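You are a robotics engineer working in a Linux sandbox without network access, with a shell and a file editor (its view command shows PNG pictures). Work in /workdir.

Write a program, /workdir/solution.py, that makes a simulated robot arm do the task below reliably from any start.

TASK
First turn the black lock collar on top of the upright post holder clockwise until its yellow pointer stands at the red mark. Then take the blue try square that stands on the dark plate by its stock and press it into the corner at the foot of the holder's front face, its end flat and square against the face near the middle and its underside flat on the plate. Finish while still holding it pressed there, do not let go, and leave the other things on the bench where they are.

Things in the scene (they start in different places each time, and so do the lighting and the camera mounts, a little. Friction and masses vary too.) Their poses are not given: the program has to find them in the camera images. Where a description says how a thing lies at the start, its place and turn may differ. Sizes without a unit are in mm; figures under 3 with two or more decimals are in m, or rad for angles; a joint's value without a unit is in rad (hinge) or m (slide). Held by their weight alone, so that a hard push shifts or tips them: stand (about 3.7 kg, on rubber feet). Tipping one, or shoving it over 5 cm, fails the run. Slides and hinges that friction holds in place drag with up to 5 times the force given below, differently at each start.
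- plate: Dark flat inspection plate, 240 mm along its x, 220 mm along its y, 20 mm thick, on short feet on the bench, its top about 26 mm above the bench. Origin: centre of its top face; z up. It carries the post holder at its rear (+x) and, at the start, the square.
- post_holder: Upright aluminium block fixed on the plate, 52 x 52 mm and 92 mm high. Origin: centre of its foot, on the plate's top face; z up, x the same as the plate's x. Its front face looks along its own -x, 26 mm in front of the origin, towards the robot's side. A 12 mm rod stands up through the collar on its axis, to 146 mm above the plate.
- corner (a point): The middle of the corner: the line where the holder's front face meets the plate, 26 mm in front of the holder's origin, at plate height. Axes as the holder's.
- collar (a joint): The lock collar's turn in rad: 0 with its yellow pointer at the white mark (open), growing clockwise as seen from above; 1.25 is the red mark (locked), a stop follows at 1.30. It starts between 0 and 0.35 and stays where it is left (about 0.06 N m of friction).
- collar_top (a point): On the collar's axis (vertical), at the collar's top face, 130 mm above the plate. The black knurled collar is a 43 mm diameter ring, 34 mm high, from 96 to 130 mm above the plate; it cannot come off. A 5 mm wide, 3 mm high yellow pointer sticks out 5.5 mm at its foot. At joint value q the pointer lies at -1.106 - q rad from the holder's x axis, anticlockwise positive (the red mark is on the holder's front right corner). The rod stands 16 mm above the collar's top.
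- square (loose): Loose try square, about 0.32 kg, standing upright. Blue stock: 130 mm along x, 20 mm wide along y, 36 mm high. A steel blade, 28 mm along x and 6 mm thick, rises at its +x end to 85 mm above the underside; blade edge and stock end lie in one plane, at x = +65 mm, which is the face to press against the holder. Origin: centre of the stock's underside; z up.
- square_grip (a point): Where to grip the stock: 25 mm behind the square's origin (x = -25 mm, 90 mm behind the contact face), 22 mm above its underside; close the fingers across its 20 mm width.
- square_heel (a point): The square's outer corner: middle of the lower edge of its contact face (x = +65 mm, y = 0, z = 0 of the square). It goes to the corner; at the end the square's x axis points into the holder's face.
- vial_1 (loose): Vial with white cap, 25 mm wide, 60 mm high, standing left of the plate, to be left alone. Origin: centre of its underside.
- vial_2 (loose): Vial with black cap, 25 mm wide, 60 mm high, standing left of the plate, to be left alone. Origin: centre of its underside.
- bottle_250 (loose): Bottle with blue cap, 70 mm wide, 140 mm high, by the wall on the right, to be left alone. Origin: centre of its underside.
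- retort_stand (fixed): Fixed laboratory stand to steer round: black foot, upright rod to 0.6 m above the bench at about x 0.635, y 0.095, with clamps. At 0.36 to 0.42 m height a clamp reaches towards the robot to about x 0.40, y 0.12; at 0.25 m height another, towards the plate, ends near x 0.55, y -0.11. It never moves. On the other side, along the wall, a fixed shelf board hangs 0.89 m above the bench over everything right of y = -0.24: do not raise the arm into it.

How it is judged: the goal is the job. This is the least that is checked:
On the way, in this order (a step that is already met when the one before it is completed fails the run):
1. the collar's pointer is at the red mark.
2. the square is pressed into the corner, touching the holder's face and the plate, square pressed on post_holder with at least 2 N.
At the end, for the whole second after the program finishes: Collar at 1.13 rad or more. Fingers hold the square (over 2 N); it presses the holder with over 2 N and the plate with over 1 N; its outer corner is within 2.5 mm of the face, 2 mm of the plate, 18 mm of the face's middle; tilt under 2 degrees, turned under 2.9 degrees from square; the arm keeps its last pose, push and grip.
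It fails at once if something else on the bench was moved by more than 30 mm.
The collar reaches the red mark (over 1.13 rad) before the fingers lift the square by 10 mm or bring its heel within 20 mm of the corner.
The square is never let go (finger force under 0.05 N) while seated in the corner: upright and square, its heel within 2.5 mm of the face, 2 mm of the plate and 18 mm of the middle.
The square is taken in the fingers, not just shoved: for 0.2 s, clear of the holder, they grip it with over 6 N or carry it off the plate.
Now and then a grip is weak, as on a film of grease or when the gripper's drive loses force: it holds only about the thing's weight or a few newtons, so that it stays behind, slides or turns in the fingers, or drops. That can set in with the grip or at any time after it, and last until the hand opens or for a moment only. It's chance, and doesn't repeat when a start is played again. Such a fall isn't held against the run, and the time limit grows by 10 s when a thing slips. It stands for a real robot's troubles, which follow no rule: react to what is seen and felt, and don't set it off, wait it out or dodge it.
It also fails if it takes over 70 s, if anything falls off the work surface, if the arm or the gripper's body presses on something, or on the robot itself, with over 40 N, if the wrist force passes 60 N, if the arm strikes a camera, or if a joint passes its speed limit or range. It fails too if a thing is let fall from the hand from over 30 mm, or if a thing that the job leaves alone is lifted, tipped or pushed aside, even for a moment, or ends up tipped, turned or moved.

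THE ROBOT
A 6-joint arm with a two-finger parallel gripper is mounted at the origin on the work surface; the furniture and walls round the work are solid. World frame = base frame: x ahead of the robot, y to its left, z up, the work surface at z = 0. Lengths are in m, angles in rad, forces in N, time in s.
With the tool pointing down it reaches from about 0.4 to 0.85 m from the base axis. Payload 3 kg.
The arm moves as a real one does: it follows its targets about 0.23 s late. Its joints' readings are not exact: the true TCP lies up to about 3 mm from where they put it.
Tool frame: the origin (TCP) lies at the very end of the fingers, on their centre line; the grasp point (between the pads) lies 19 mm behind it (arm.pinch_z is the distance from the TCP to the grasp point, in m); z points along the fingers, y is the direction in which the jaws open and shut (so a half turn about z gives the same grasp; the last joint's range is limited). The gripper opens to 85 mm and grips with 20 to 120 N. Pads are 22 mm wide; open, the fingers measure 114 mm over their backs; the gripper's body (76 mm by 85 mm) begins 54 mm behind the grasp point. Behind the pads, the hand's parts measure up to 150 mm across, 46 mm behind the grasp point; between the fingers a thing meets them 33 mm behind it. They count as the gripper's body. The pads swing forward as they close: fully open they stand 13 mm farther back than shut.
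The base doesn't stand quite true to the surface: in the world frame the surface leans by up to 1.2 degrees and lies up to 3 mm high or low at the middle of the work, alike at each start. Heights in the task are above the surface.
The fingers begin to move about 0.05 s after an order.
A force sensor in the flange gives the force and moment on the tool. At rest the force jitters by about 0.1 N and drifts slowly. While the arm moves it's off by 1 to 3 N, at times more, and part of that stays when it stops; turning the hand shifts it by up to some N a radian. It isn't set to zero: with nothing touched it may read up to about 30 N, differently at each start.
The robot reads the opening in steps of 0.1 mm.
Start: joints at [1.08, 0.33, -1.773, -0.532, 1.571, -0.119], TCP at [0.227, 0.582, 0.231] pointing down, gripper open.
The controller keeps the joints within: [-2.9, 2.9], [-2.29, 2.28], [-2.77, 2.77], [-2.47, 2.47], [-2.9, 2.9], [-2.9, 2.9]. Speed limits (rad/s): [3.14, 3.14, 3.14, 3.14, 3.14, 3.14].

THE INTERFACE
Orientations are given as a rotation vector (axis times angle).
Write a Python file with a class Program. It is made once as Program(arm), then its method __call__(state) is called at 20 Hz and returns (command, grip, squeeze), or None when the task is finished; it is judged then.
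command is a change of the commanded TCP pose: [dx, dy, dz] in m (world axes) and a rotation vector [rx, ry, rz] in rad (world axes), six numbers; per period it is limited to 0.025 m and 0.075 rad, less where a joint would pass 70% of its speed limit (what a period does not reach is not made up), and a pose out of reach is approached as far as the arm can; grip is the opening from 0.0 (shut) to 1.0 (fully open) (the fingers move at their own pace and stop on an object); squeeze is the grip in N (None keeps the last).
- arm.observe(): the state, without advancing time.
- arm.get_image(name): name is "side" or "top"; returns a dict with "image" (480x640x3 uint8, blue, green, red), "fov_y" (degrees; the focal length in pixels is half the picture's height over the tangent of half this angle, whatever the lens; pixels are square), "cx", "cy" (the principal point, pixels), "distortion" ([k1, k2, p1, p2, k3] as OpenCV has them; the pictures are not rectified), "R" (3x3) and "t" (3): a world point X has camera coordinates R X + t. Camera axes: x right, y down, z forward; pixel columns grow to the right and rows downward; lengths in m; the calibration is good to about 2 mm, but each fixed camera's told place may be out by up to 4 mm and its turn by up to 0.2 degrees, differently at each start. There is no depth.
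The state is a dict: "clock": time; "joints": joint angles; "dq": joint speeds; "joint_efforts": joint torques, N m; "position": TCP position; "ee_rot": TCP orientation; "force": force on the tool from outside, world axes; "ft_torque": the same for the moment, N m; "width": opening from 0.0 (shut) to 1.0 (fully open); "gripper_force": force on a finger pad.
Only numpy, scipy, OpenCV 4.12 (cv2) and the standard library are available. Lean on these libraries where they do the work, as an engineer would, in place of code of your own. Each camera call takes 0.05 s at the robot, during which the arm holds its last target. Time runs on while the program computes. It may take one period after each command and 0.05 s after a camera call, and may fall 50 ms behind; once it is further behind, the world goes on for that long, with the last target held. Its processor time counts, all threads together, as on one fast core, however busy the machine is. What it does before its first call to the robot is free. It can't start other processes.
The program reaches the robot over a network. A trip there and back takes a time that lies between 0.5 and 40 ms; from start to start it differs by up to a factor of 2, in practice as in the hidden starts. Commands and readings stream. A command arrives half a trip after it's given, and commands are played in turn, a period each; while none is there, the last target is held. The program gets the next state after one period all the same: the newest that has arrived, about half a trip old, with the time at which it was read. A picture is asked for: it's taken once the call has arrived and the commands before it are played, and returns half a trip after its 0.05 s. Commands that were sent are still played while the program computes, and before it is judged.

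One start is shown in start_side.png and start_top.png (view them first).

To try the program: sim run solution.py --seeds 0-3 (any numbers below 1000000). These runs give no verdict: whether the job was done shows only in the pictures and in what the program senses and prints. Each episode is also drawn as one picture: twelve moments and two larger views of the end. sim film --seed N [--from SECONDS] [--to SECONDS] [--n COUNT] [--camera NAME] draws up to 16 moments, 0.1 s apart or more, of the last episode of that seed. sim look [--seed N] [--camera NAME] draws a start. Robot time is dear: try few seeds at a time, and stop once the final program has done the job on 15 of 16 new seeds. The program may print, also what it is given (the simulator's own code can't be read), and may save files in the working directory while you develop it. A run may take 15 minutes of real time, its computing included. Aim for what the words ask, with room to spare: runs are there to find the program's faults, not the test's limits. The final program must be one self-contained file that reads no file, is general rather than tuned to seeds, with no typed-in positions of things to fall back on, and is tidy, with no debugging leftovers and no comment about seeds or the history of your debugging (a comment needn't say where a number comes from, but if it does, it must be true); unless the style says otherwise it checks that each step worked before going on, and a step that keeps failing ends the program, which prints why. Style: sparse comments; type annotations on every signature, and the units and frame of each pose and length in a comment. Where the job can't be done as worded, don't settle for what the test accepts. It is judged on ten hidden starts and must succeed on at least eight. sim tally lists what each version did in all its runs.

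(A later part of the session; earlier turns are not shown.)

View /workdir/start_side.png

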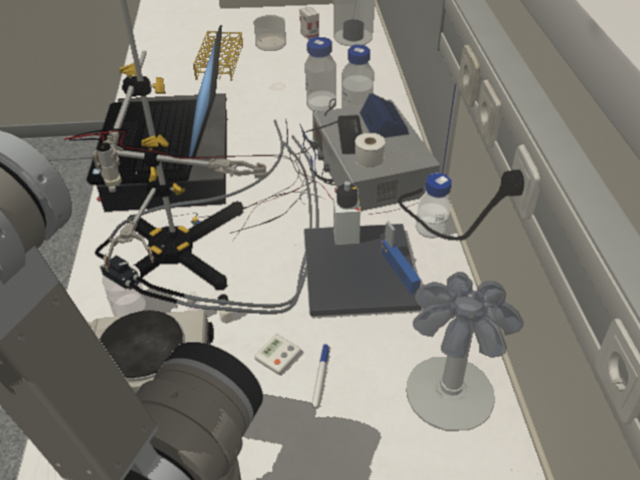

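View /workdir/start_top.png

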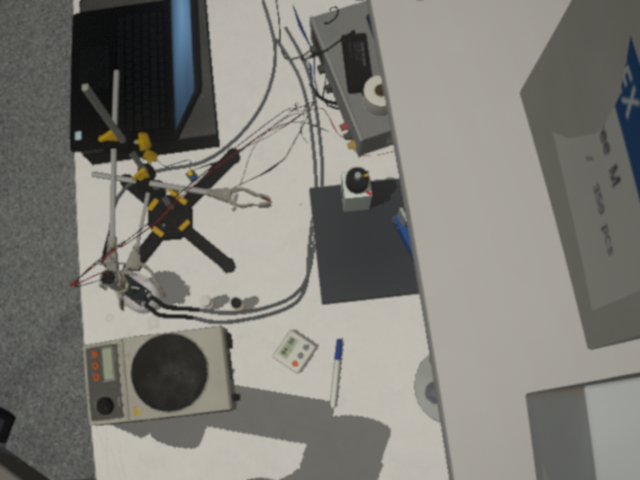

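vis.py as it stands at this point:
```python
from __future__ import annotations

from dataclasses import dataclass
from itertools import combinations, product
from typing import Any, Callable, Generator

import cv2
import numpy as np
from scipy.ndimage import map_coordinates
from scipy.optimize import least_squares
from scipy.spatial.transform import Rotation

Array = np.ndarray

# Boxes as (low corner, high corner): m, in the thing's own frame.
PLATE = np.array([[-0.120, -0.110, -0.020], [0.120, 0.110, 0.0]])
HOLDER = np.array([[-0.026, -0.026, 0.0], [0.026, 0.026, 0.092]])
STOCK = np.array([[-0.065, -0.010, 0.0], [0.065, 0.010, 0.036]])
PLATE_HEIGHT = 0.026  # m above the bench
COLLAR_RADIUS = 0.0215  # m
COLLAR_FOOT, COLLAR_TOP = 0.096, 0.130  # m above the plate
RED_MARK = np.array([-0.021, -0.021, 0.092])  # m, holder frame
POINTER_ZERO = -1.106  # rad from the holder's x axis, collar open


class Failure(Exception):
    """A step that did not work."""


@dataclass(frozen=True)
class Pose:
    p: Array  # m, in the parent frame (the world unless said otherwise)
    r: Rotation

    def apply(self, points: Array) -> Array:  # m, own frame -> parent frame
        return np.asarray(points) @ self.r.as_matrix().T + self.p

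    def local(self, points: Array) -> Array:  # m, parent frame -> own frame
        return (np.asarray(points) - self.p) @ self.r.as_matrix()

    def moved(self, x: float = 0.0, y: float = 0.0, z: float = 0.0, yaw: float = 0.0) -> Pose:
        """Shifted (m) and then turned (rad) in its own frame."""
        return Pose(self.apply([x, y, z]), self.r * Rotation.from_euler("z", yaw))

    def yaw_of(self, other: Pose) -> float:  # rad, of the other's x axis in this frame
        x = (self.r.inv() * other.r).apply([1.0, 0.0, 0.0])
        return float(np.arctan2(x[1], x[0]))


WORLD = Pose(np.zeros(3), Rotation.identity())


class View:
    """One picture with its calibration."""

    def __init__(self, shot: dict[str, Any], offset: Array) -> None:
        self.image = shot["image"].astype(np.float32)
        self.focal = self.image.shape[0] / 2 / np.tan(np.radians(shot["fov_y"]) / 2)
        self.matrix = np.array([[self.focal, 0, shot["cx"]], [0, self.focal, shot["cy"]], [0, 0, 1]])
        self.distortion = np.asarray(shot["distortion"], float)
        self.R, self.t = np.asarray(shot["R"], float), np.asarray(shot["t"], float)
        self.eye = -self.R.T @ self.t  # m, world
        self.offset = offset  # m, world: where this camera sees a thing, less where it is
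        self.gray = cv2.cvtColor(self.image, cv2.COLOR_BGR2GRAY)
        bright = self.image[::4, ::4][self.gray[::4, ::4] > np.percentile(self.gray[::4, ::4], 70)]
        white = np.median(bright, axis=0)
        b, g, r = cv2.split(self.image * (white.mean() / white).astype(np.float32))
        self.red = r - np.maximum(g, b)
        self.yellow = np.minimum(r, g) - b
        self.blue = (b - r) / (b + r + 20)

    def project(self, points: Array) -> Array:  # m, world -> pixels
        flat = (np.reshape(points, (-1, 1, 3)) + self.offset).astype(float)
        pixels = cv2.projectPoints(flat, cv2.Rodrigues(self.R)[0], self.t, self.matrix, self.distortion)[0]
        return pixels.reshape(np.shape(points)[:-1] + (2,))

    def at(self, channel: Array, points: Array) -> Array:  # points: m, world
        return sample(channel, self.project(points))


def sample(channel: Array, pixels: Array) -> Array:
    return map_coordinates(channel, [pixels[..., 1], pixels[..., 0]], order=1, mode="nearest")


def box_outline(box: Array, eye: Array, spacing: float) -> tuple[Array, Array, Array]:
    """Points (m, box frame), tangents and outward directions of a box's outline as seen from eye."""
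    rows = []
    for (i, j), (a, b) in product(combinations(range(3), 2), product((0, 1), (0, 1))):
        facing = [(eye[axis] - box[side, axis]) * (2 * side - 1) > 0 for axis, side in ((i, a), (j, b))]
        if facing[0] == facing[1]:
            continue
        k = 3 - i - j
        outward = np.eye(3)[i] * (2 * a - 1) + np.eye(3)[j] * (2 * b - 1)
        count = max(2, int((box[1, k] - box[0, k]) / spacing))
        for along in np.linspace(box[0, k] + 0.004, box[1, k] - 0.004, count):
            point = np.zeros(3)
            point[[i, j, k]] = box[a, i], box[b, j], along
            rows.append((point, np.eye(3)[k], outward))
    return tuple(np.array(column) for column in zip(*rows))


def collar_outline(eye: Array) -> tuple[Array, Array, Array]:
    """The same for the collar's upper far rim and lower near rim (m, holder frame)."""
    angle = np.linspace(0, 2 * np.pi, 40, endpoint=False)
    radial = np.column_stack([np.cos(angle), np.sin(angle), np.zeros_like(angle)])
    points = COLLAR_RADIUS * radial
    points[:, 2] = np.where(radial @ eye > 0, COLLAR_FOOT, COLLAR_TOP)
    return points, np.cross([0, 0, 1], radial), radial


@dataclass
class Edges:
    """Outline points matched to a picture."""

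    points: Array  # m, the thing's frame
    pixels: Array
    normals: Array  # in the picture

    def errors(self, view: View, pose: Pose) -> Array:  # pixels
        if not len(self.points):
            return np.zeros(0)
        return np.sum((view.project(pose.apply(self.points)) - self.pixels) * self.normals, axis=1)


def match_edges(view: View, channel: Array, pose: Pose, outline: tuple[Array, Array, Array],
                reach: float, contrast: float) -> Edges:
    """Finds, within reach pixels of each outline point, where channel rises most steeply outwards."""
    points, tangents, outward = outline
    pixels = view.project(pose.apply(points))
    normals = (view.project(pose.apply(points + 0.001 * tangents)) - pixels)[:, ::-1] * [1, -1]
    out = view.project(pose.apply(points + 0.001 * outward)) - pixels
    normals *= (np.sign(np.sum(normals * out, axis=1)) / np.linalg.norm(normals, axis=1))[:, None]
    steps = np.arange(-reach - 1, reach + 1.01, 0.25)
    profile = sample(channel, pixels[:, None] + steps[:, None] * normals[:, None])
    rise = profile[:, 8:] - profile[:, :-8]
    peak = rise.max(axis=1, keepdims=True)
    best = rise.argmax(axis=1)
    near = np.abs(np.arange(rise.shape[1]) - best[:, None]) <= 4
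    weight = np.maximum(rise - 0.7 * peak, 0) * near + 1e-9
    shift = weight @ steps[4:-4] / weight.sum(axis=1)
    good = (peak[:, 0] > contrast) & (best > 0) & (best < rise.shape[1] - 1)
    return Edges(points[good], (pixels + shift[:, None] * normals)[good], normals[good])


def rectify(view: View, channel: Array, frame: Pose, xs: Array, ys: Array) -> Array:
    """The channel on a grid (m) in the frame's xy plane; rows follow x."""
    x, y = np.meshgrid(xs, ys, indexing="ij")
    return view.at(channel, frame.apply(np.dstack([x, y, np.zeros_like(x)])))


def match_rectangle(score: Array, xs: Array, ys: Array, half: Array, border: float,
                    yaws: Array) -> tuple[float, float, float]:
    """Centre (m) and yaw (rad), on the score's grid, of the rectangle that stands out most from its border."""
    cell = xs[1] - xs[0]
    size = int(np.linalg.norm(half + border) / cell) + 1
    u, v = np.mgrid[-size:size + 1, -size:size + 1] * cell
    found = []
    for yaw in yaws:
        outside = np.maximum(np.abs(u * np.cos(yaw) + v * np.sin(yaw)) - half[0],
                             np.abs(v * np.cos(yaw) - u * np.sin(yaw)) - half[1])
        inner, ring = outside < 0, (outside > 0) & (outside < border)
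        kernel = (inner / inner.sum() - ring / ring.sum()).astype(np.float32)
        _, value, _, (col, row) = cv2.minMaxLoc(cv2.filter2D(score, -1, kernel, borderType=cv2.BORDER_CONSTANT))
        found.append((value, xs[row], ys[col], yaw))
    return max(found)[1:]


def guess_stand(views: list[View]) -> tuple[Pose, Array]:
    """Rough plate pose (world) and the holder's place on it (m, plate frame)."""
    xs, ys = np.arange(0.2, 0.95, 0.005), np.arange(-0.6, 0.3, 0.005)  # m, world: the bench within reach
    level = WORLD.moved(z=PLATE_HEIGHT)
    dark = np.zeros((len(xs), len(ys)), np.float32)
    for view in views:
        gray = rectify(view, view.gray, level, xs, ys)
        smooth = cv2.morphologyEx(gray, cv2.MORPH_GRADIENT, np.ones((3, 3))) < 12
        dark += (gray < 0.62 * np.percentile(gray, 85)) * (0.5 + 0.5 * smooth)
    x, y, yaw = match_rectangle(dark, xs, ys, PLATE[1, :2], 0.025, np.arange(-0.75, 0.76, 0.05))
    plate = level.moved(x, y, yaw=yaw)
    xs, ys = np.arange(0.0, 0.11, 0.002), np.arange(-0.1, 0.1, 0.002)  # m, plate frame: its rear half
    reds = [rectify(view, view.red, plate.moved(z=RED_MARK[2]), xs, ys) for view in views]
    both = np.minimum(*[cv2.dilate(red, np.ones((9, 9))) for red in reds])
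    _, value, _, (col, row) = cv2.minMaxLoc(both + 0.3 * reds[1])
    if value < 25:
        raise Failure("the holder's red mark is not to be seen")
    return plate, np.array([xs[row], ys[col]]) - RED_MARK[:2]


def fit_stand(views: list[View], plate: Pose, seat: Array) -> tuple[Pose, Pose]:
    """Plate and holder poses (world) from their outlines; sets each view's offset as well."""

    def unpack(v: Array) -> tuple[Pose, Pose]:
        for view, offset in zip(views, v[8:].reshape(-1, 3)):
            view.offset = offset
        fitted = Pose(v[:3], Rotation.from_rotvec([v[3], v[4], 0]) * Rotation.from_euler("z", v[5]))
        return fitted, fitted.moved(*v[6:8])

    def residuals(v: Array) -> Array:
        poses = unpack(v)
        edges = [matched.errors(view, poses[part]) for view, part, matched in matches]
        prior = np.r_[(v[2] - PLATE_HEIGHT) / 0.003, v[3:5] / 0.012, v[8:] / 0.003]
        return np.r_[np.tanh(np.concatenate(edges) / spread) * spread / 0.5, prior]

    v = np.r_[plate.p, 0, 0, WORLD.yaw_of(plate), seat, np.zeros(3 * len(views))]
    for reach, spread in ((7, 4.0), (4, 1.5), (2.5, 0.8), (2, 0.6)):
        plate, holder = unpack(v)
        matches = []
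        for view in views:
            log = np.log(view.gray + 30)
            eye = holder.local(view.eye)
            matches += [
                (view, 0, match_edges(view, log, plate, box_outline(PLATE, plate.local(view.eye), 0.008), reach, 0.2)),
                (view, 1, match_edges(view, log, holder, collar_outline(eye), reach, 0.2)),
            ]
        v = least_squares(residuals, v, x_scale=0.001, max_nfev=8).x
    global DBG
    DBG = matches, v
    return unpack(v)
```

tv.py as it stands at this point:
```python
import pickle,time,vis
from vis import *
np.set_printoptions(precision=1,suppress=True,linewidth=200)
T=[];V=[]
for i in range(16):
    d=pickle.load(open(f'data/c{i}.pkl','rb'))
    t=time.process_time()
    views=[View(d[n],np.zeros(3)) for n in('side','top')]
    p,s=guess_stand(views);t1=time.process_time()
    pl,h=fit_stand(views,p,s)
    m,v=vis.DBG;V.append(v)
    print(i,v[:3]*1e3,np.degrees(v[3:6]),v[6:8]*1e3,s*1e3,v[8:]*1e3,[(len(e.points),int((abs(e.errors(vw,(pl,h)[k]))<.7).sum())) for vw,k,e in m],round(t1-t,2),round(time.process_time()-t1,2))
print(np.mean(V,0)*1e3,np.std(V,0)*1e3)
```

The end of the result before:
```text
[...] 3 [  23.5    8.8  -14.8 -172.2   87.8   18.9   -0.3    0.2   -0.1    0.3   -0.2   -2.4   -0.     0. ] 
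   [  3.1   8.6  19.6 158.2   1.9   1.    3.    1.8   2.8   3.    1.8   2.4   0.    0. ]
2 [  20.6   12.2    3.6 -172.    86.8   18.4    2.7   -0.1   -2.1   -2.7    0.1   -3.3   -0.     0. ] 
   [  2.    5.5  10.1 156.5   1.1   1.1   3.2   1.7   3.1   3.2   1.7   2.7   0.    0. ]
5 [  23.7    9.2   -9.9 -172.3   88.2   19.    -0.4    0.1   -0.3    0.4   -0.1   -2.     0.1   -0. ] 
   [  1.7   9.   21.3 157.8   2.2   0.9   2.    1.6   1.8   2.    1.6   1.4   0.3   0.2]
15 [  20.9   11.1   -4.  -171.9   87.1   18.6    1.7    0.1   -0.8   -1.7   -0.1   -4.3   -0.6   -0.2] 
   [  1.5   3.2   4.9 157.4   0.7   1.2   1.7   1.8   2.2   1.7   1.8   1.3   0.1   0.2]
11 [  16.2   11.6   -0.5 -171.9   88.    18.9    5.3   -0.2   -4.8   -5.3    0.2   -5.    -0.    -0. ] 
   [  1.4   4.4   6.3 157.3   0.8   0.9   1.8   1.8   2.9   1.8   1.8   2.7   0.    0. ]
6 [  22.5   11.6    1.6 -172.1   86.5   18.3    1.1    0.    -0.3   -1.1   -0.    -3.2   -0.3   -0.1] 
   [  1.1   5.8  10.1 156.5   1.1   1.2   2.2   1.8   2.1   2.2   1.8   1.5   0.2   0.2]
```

```bash
cd /workdir; python3 - <<'E'
s=open('vis.py').read()
s=s[:s.index('def fit_stand')]
s=s.replace('''@dataclass
class Edges''','''def face_outline() -> tuple[Array, Array, Array]:
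    """The upper and lower edge of the holder's front face (m, holder frame); both darken downwards."""
    points = np.array([[HOLDER[0, 0], y, z] for y in np.linspace(-0.014, 0.02, 12) for z in HOLDER[:, 2]])
    return points, np.tile([0.0, 1.0, 0.0], (len(points), 1)), np.tile([0.0, 0.0, 1.0], (len(points), 1))


@dataclass
class Edges''')
s+='''def fit_stand(views: list[View], plate: Pose, seat: Array) -> tuple[Pose, Pose]:
    """Plate and holder poses (world) from a guess at both; sets each view's offset as well."""

    def unpack(v: Array) -> tuple[Pose, Pose]:
        for view, offset in zip(views, v[8:14].reshape(2, 3)):
            view.offset = offset
        fitted = Pose(v[:3], Rotation.from_rotvec([v[3], v[4], 0]) * Rotation.from_euler("z", v[5]))
        return fitted, fitted.moved(*v[6:8])

    def pixel_errors(v: Array) -> Array:
        plate, holder = unpack(v)
        errors = []
        for view, (rim, collar, face), blur in zip(views, matches, v[14:]):
            errors += [rim.errors(view, plate) + blur, collar.errors(view, holder) + blur, face.errors(view, holder)]
        return np.concatenate(errors)

    def residuals(v: Array) -> Array:
        prior = np.r_[(v[2] - PLATE_HEIGHT) / 0.003, v[3:5] / 0.012, v[8:14] / 0.003, v[14:] + 0.5]
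        return np.r_[2 * spread * np.tanh(pixel_errors(v) / spread), prior]

    # Clipping the bright end keeps the edges of shadows on the bench from passing for the plate's.
    grid = np.linspace(-0.08, 0.08, 9)
    clipped = [np.minimum(view.gray, np.median(rectify(view, view.gray, plate, grid, grid)) + 60) for view in views]
    v = np.r_[plate.p, 0, 0, WORLD.yaw_of(plate), seat, np.zeros(6), -0.5, -0.5]
    for reach, spread in ((7, 4.0), (4, 1.5), (2.5, 0.8), (2, 0.6)):
        plate, holder = unpack(v)
        matches = [(match_edges(view, dark, plate, box_outline(PLATE, plate.local(view.eye), 0.01), reach, 15),
                    match_edges(view, dark, holder, collar_outline(holder.local(view.eye)), reach, 15),
                    match_edges(view, view.gray, holder, face_outline(), reach, 12))
                   for view, dark in zip(views, clipped)]
        v = least_squares(residuals, v, x_scale="jac", max_nfev=5).x
    global DBG
    DBG = matches, v, (np.abs(pixel_errors(v)) < 1).sum()
    if (np.abs(pixel_errors(v)) < 1).sum() < 130:
        raise Failure("the plate and the holder do not match their outlines")
    return unpack(v)


def read_collar(views: list[View], holder: Pose) -> float:
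    """The collar's turn (rad), from the yellow line that runs over its top towards the pointer."""
    turns = np.arange(-0.4, 1.7, 0.01)
    angle, radius = np.meshgrid(POINTER_ZERO - turns, np.linspace(0.011, 0.019, 5), indexing="ij")
    line = holder.apply(np.dstack([radius * np.cos(angle), radius * np.sin(angle), np.full_like(angle, COLLAR_TOP)]))
    yellow = sum(np.maximum(view.at(view.yellow, line), 0).mean(axis=1) for view in views)
    if yellow.max() < 30:
        raise Failure("the collar's pointer is not to be seen")
    return float(np.average(turns, weights=np.maximum(yellow - 0.6 * yellow.max(), 0)))


def fit_square(views: list[View], guess: Pose) -> tuple[Pose, int]:
    """Slides a guess at the square (world) on its plane onto the blue outline; also counts the points that agree."""

    def errors(v: Array) -> Array:
        pose = guess.moved(v[0], v[1], yaw=v[2])
        return np.concatenate([edges.errors(view, pose) for view, edges in zip(views, matches)])

    def residuals(v: Array) -> Array:
        return np.r_[errors(v), v / [0.03, 0.03, 0.5]]

    v = np.zeros(3)
    for reach, spread in ((6, 2.0), (3, 1.0), (2, 0.5)):
        pose = guess.moved(v[0], v[1], yaw=v[2])
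        matches = [match_edges(view, -np.minimum(view.blue, 0.25), pose, box_outline(STOCK, pose.local(view.eye), 0.004), reach, 0.06)
                   for view in views]
        v = least_squares(residuals, v, x_scale="jac", loss="cauchy", f_scale=spread, max_nfev=10).x
    global DBG2
    DBG2 = matches
    return guess.moved(v[0], v[1], yaw=v[2]), int((np.abs(errors(v)) < 1).sum())


def find_square(views: list[View], plate: Pose) -> Pose:
    """The pose (world) of the square standing on the plate, its blade towards the rear."""
    xs, ys = np.arange(-0.16, 0.16, 0.002), np.arange(-0.16, 0.16, 0.002)  # m, plate frame
    top = plate.moved(z=STOCK[1, 2])
    blue = sum(np.clip(rectify(view, view.blue, top, xs, ys), 0.08, 0.4) - 0.08 for view in views)
    x, y, yaw = match_rectangle(blue, xs, ys, STOCK[1, :2], 0.012, np.arange(-1.2, 1.21, 0.06))
    fits = [fit_square(views, plate.moved(x, y, yaw=yaw).moved(x=along)) for along in (0.0, 0.015, 0.03)]
    square, support = max(fits, key=lambda fit: fit[1])
    print([f[1] for f in fits], [plate.local(f[0].p)[:2]*1e3 for f in fits],end=' ')
    if support < 35:
        raise Failure("the square is not to be seen standing on the plate")
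    return square
'''
open('vis.py','w').write(s)
E
cat > tv.py <<'E'
import pickle,time,vis
from vis import *
np.set_printoptions(precision=1,suppress=True,linewidth=200)
T=[];V=[]
for i in range(16):
    d=pickle.load(open(f'data/c{i}.pkl','rb'))
    t=time.process_time()
    views=[View(d[n],np.zeros(3)) for n in('side','top')]
    p,s=guess_stand(views);t1=time.process_time()
    pl,h=fit_stand(views,p,s);t2=time.process_time()
    m,v,n=vis.DBG;V.append(v)
    sq=find_square(views,pl);t3=time.process_time()
    print('\n',i,h.p*1e3,np.degrees(v[3:6]),v[6:8]*1e3,n,'q %.2f %.2f'%(read_collar(views[:1],h),read_collar(views[1:],h)),'sq',sq.p*1e3,'%.1f'%np.degrees(pl.yaw_of(sq)),'t %.2f %.2f %.2f'%(t1-t,t2-t1,t3-t2))
    R=[]
    for vw in views:
        c=vw.project(sq.apply([0.0,0,0.03])).astype(int)-[28,45];S=4
        im=cv2.resize(vw.image[c[1]:c[1]+90,c[0]:c[0]+56].astype(np.uint8),None,fx=S,fy=S,interpolation=cv2.INTER_CUBIC)
        f=lambda p:tuple(np.round((p-c+.5)*S-.5).astype(int))
        for p in vw.project(sq.apply(np.r_[box_outline(STOCK,sq.local(vw.eye),.005)[0],[[.065,0,.085],[.037,0,.085]]])): cv2.circle(im,f(p),1,(0,255,255),-1)
        R.append(im)
    T.append(np.hstack(R))
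cv2.imwrite('z.png',np.vstack([np.hstack(T[r*4:r*4+4]) for r in range(4)]))
print(np.mean(V,0)*1e3,np.std(V,0)*1e3)
E
OMP_NUM_THREADS=1 python3 tv.py
```

View /workdir/z.png

```text
[171, 171, 130] [array([ -8.1, -62.2]), array([ -8.1, -62.2]), array([ -0.6, -60.2])] 
 0 [ 613.9 -251.4   25. ] [  0.7  -0.5 -19.7] [86.7 20.3] 293 q 0.09 0.16 sq [ 496.8 -297.1   23.4] 17.4 t 0.52 0.75 0.71
[156, 156, 158] [array([-33.1, -74.6]), array([-33.1, -74.6]), array([-33.3, -74.5])] 
 1 [ 612.8 -143.3   28.9] [ 0.4 -0.1  7. ] [86.4 18.1] 287 q 0.14 0.18 sq [ 505.4 -249.9   28. ] 2.8 t 0.40 0.76 0.76
[92, 139, 138] [array([-44.4, -59.3]), array([-19.8, -64.5]), array([-19.8, -64.5])] 
 2 [ 612.1 -284.1   27.7] [  0.8  -0.2 -17.3] [85.9 19.7] 249 q 0.01 0.08 sq [ 486.1 -332.9   26.6] -11.6 t 0.38 0.77 0.68
[151, 151, 108] [array([-44. , -73.9]), array([-44. , -73.9]), array([-32.2, -75.6])] 
 3 [ 548.6 -246.2   26.3] [ 0.4 -0.5 -3.4] [86.7 19.7] 278 q 0.11 0.23 sq [ 412.7 -331.9   24.5] -7.5 t 0.35 0.62 0.66
[136, 136, 137] [array([-18. , -73.3]), array([-18. , -73.3]), array([-18.1, -73.3])] 
 4 [ 624.8 -296.1   24.9] [  0.6  -0.4 -17.8] [86.8 19.6] 269 q 0.17 0.29 sq [ 496.6 -352.5   23.3] -6.4 t 0.35 0.69 0.61
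[157, 158, 156] [array([-45.1, -73.2]), array([-45.1, -73.2]), array([-45. , -73.1])] 
 5 [ 583.1 -251.8   29.4] [  0.8  -0.  -11.9] [85.  20.1] 266 q -0.10 0.02 sq [ 436.6 -316.3   28.4] -12.3 t 0.32 0.71 0.64
[162, 162, 132] [array([  0.8, -68.8]), array([  0.7, -68.8]), array([ 11.7, -68.9])] 
 6 [ 605.4 -256.    28.3] [ 0.7 -0.5 -9.4] [86.7 20. ] 268 q 0.14 0.21 sq [ 506.2 -329.6   26.7] -0.3 t 0.33 0.72 0.61
[149, 150, 118] [array([-33.1, -63.7]), array([-33.1, -63.7]), array([-25.4, -61. ])] 
 7 [ 580.1 -242.1   26.1] [  0.6  -1.1 -13.6] [87.5 20.5] 289 q 0.02 0.23 sq [ 443.1 -295.7   23. ] 21.0 t 0.38 0.74 0.67
[145, 145, 110] [array([ -4.2, -74.5]), array([ -4.2, -74.5]), array([  1.9, -74.4])] 
 8 [ 588.1 -175.5   28.1] [ 0.5 -0.4  2.4] [86.7 19.1] 285 q -0.07 0.01 sq [ 501.4 -273.    26.7] 1.3 t 0.33 0.66 0.61
[84, 85, 49] [array([-14.2, -64.3]), array([-13.5, -64. ]), array([ 23.1, -46.4])] 
 9 [ 590.3 -295.9   24.7] [ 0.6 -0.4  2.2] [86.9 19.1] 241 q -0.09 0.00 sq [ 493.3 -382.8   23.1] 24.9 t 0.30 0.61 0.68
[76, 54, 53] [array([-27.9, -81.9]), array([  8.1, -67.4]), array([  7.9, -67.5])] 
 10 [ 590.8 -321.3   23.6] [  0.7  -0.4 -15.8] [86.8 17.8] 238 q -0.04 0.14 sq [ 453.2 -385.9   21.9] 22.0 t 0.33 0.57 0.55
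[140, 140, 140] [array([-41.9, -60. ]), array([-41.9, -60. ]), array([-41.9, -60. ])] 
 11 [ 575.6 -306.    27.9] [  0.7  -0.3 -19.1] [86.8 20.3] 269 q 0.26 0.31 sq [ 427.8 -339.9   26.8] -8.1 t 0.29 0.50 0.47
[101, 136, 136] [array([-56.4, -72. ]), array([-30.6, -76.1]), array([-30.6, -76.1])] 
 12 [ 622.  -281.5   28. ] [  0.7  -0.3 -14.9] [85.8 19.5] 258 q 0.20 0.30 sq [ 485.  -343.9   26.6] -8.9 t 0.25 0.64 0.58
[102, 132, 132] [array([-69.2, -54.8]), array([-44. , -61.2]), array([-44. , -61.2])] 
 13 [ 634.  -284.    24.6] [  0.7  -0.5 -12.6] [87.2 20.1] 265 q 0.17 0.29 sq [ 488.2 -334.6   22.7] -14.0 t 0.33 0.70 0.62
[165, 165, 110] [array([-18.6, -71.6]), array([-18.6, -71.6]), array([-13.3, -70.3])] 
 14 [ 577.7 -196.1   28. ] [ 0.4 -0.3  4.7] [85.5 18.9] 283 q 0.11 0.19 sq [ 481.4 -294.9   26.9] 16.2 t 0.32 0.69 0.66
[131, 167, 167] [array([-47.1, -79. ]), array([-20. , -78.7]), array([-20. , -78.7])] 
 15 [ 575.5 -268.7   25.9] [  0.7  -0.3 -18.8] [86.1 20. ] 259 q 0.02 0.12 sq [ 443.2 -327.9   24.4] 0.3 t 0.29 0.63 0.62
[ 508.4 -260.6   26.1   10.7   -6.8 -172.1   86.5   19.5    0.7    0.1   -1.2   -0.7   -0.1    1.2 -904.3 -743.8] [ 22.   38.4   1.9   2.1   3.9 157.6   0.6   0.7   1.8   1.7   2.2   1.8   1.7   1.7 111.6 182.8]
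```

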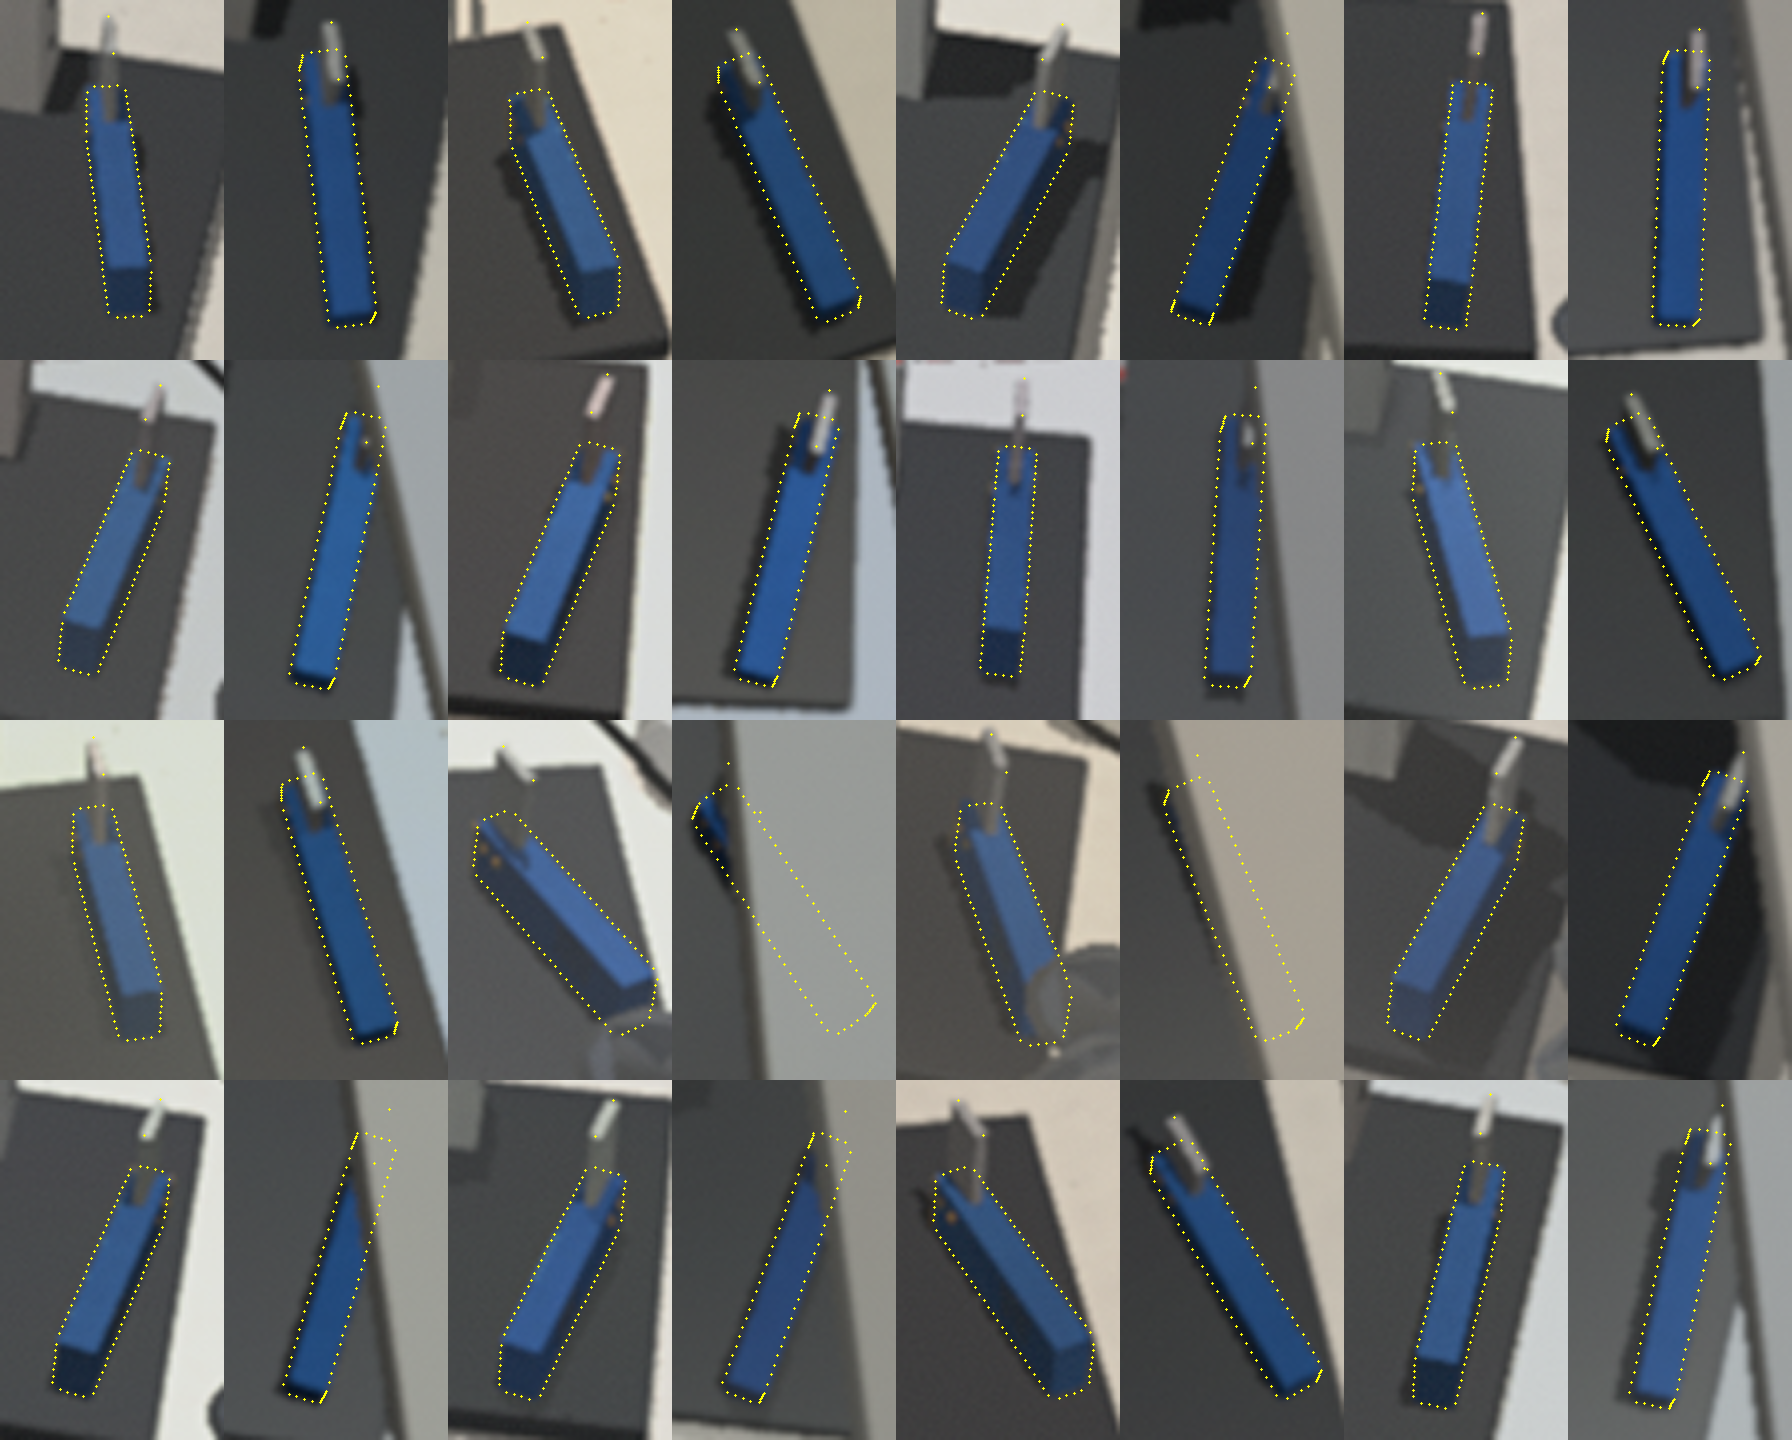

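```bash
cd /workdir; mkdir -p logs; cat > log_tail.py <<'E'


import os, pickle
_Program = Program
class _Arm:
    def __init__(s, arm): s.a=arm; s.pinch_z=arm.pinch_z; s.shots=[]
    def observe(s): return s.a.observe()
    def get_image(s,n):
        d=s.a.get_image(n); s.shots.append((n,s.owner.state['clock'] if hasattr(s,'owner') else 0,d)); return d
class Program(_Program):
    def __init__(s, arm):
        s._n=len(os.listdir('/workdir/logs')); s._a=_Arm(arm); s._log=[]
        s._f=open(f'/workdir/logs/r{s._n}.pkl','wb')
        print('log',s._n)
        super().__init__(s._a); s._a.owner=s
    def __call__(s, st):
        out=super().__call__(st)
        names=[];g=s.steps
        while g is not None and getattr(g,'gi_frame',None) is not None:
            names.append(g.gi_code.co_name); g=g.gi_yieldfrom
        pickle.dump(('s',dict(st,tp=s.target.p,tr=s.target.r.as_rotvec(),ph='/'.join(names[1:]),out=out)),s._f)
        for x in s._a.shots: pickle.dump(('i',x),s._f)
        s._a.shots.clear(); s._f.flush()
        return out
E
cat > rd.py <<'E'
import pickle,numpy as np
np.set_printoptions(precision=2,suppress=True,linewidth=220)
def load(n):
    f=open(f'/workdir/logs/r{n}.pkl','rb');S=[];I=[]
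    while True:
        try:k,x=pickle.load(f)
        except EOFError:break
        (S if k=='s' else I).append(x)
    return {k:(np.array([s[k] for s in S]) if k!='out' else [s[k] for s in S]) for k in S[0]},I
E
sed -i '/^    print(\[f\[1\]/d; /global DBG/d; /DBG2* = /d' vis.py
cat > ex1.py <<'E'

Steps = Generator[tuple, None, Any]
PERIOD = 0.05
DOWN = Rotation.from_euler("x", np.pi)
def down(r,a,z,yaw): return Pose(np.array([r*np.cos(a),r*np.sin(a),z]),Rotation.from_euler('z',yaw)*DOWN)
class Program:
    def __init__(self, arm):
        self.arm=arm; self.state=arm.observe(); self.target=self.pose(); self.opening=1.0; self.squeeze=30.
        self.steps=self.run()
    def pose(self): return Pose(np.array(self.state['position']),Rotation.from_rotvec(self.state['ee_rot']))
    def __call__(self,state):
        self.state=state
        return next(self.steps,None)
    def command(self,goal):
        d=np.r_[goal.p-self.target.p,(goal.r*self.target.r.inv()).as_rotvec()]
        self.target=goal
        yield d,self.opening,self.squeeze
    def wait(self,t):
        for _ in range(round(t/PERIOD)): yield from self.command(self.target)
    def move(self,goal,speed=.25):
        s=self.target; rv=(goal.r*s.r.inv()).as_rotvec()
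        n=int(max(np.linalg.norm(goal.p-s.p)/speed,np.linalg.norm(rv)/.8,.3)*1.57/PERIOD)+1
        for k in range(1,n+1):
            u=(1-np.cos(np.pi*k/n))/2
            yield from self.command(Pose(s.p+u*(goal.p-s.p),Rotation.from_rotvec(u*rv)*s.r))
    def snap(self):
        yield from self.wait(.8)
        print(self.state['clock'],self.state['joints'].round(2),((self.pose().p-self.target.p)*1e3).round(2),(self.pose().r*self.target.r.inv()).as_rotvec().round(4))
        self.arm.get_image('side');self.arm.get_image('top')
    def run(self):
        yield from self.move(down(.45,.9,.5,.9)); yield from self.snap()
        yield from self.move(down(.44,.45,.5,.45))
        yield from self.move(down(.43,0,.5,0)); yield from self.snap()
        yield from self.move(down(.42,-.25,.33,-.25)); yield from self.snap()
        yield from self.move(down(.42,-.2,.2,-.25)); yield from self.snap()
        yield from self.move(down(.42,-.5,.2,-.25)); yield from self.snap()
        yield from self.move(down(.55,-.5,.22,-1.25)); yield from self.snap()
        yield from self.move(down(.65,-.45,.22,-.25)); yield from self.snap()
        g=down(.5,-.7,.22,-.25)
        yield from self.move(Pose(g.p,Rotation.from_rotvec([0.1,-.2,0])*g.r)); yield from self.snap()
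E
cat vis.py ex1.py log_tail.py > dev.py; sim run dev.py --seeds 0-0
```

```text
seed 0: ran (21.75 s)
  peaks (forces smoothed over 0.04 s; joint_speed as a share of its limit): {'wrist_N': 1.26, 'joint_speed': 0.28}
  printed:
    log 0
    3.0417 [ 0.73 -0.24 -1.49  0.32  1.57 -0.17] [0.04 0.23 0.48] [ 0.0007 -0.0008  0.    ]
    6.475 [-0.17 -0.3  -1.52  0.34  1.57 -0.17] [0.25 0.22 0.8 ] [-0.0004 -0.0022  0.0007]
    8.7 [-0.43 -0.36 -2.11 -0.18  1.57 -0.18] [0.05 0.24 0.65] [-0.0005 -0.0011  0.0004]
    10.4833 [-0.38 -0.16 -2.44 -0.71  1.57 -0.13] [0.05 0.15 0.62] [-0.0005 -0.0012  0.0003]
    12.2167 [-0.68 -0.16 -2.44 -0.71  1.57 -0.43] [-0.06  0.3   0.45] [-0.0006 -0.0008  0.    ]
    15.15 [-0.63  0.16 -2.04 -0.63  1.57  0.62] [0.2  0.36 0.61] [-0.0006 -0.0009  0.0002]
    18.075 [-0.56  0.41 -1.7  -0.54  1.57 -0.31] [0.02 0.19 0.56] [-0.0006 -0.001   0.    ]
    20.3083 [-0.95  0.01 -2.26 -0.74  1.79 -0.7 ] [0.08 0.25 0.53] [-0.0004 -0.001  -0.    ]
seed 0 drawn, picture: /workdir/pics/film_17_0.png
1 run
```

View /workdir/pics/film_17_0.png

```bash
cd /workdir; cat > sh.py <<'E'
import sys,cv2
from rd import *
S,I=load(int(sys.argv[1]))
ims=[cv2.resize(d['image'],None,fx=.7,fy=.7,interpolation=cv2.INTER_AREA) for n,t,d in I]
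while len(ims)%4: ims.append(ims[0]*0)
cv2.imwrite('z.png',np.vstack([np.hstack(ims[i:i+4]) for i in range(0,len(ims),4)]))
E
python3 sh.py 0; python3 -c "import matplotlib; print('mpl')"
```

View /workdir/z.png

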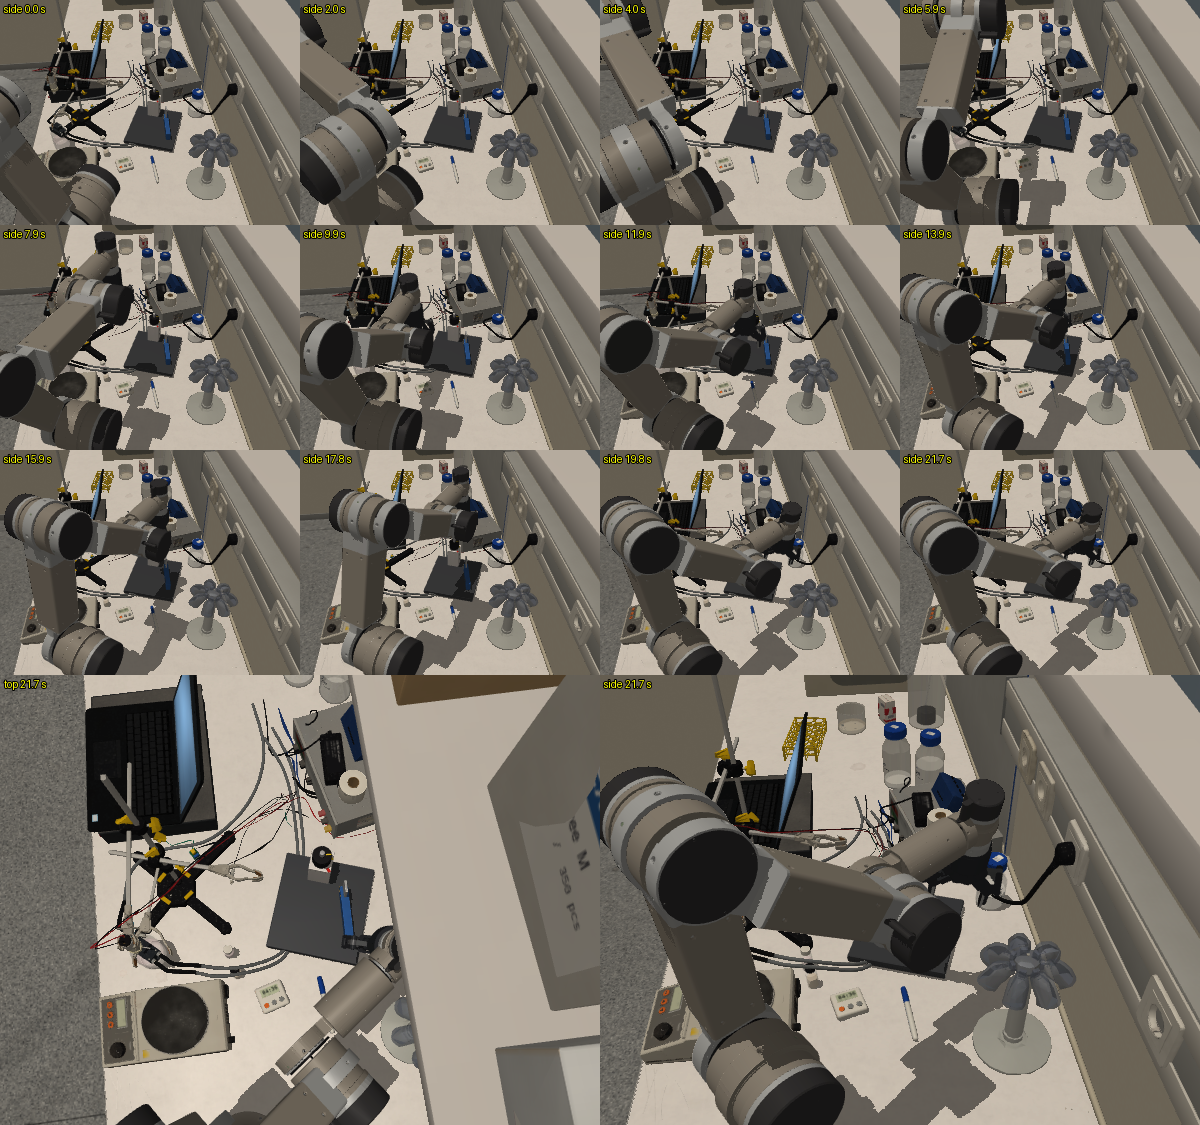

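```text
Traceback (most recent call last):
  File "<string>", line 1, in <module>
    import matplotlib; print('mpl')
    ^^^^^^^^^^^^^^^^^
ModuleNotFoundError: No module named 'matplotlib'
```

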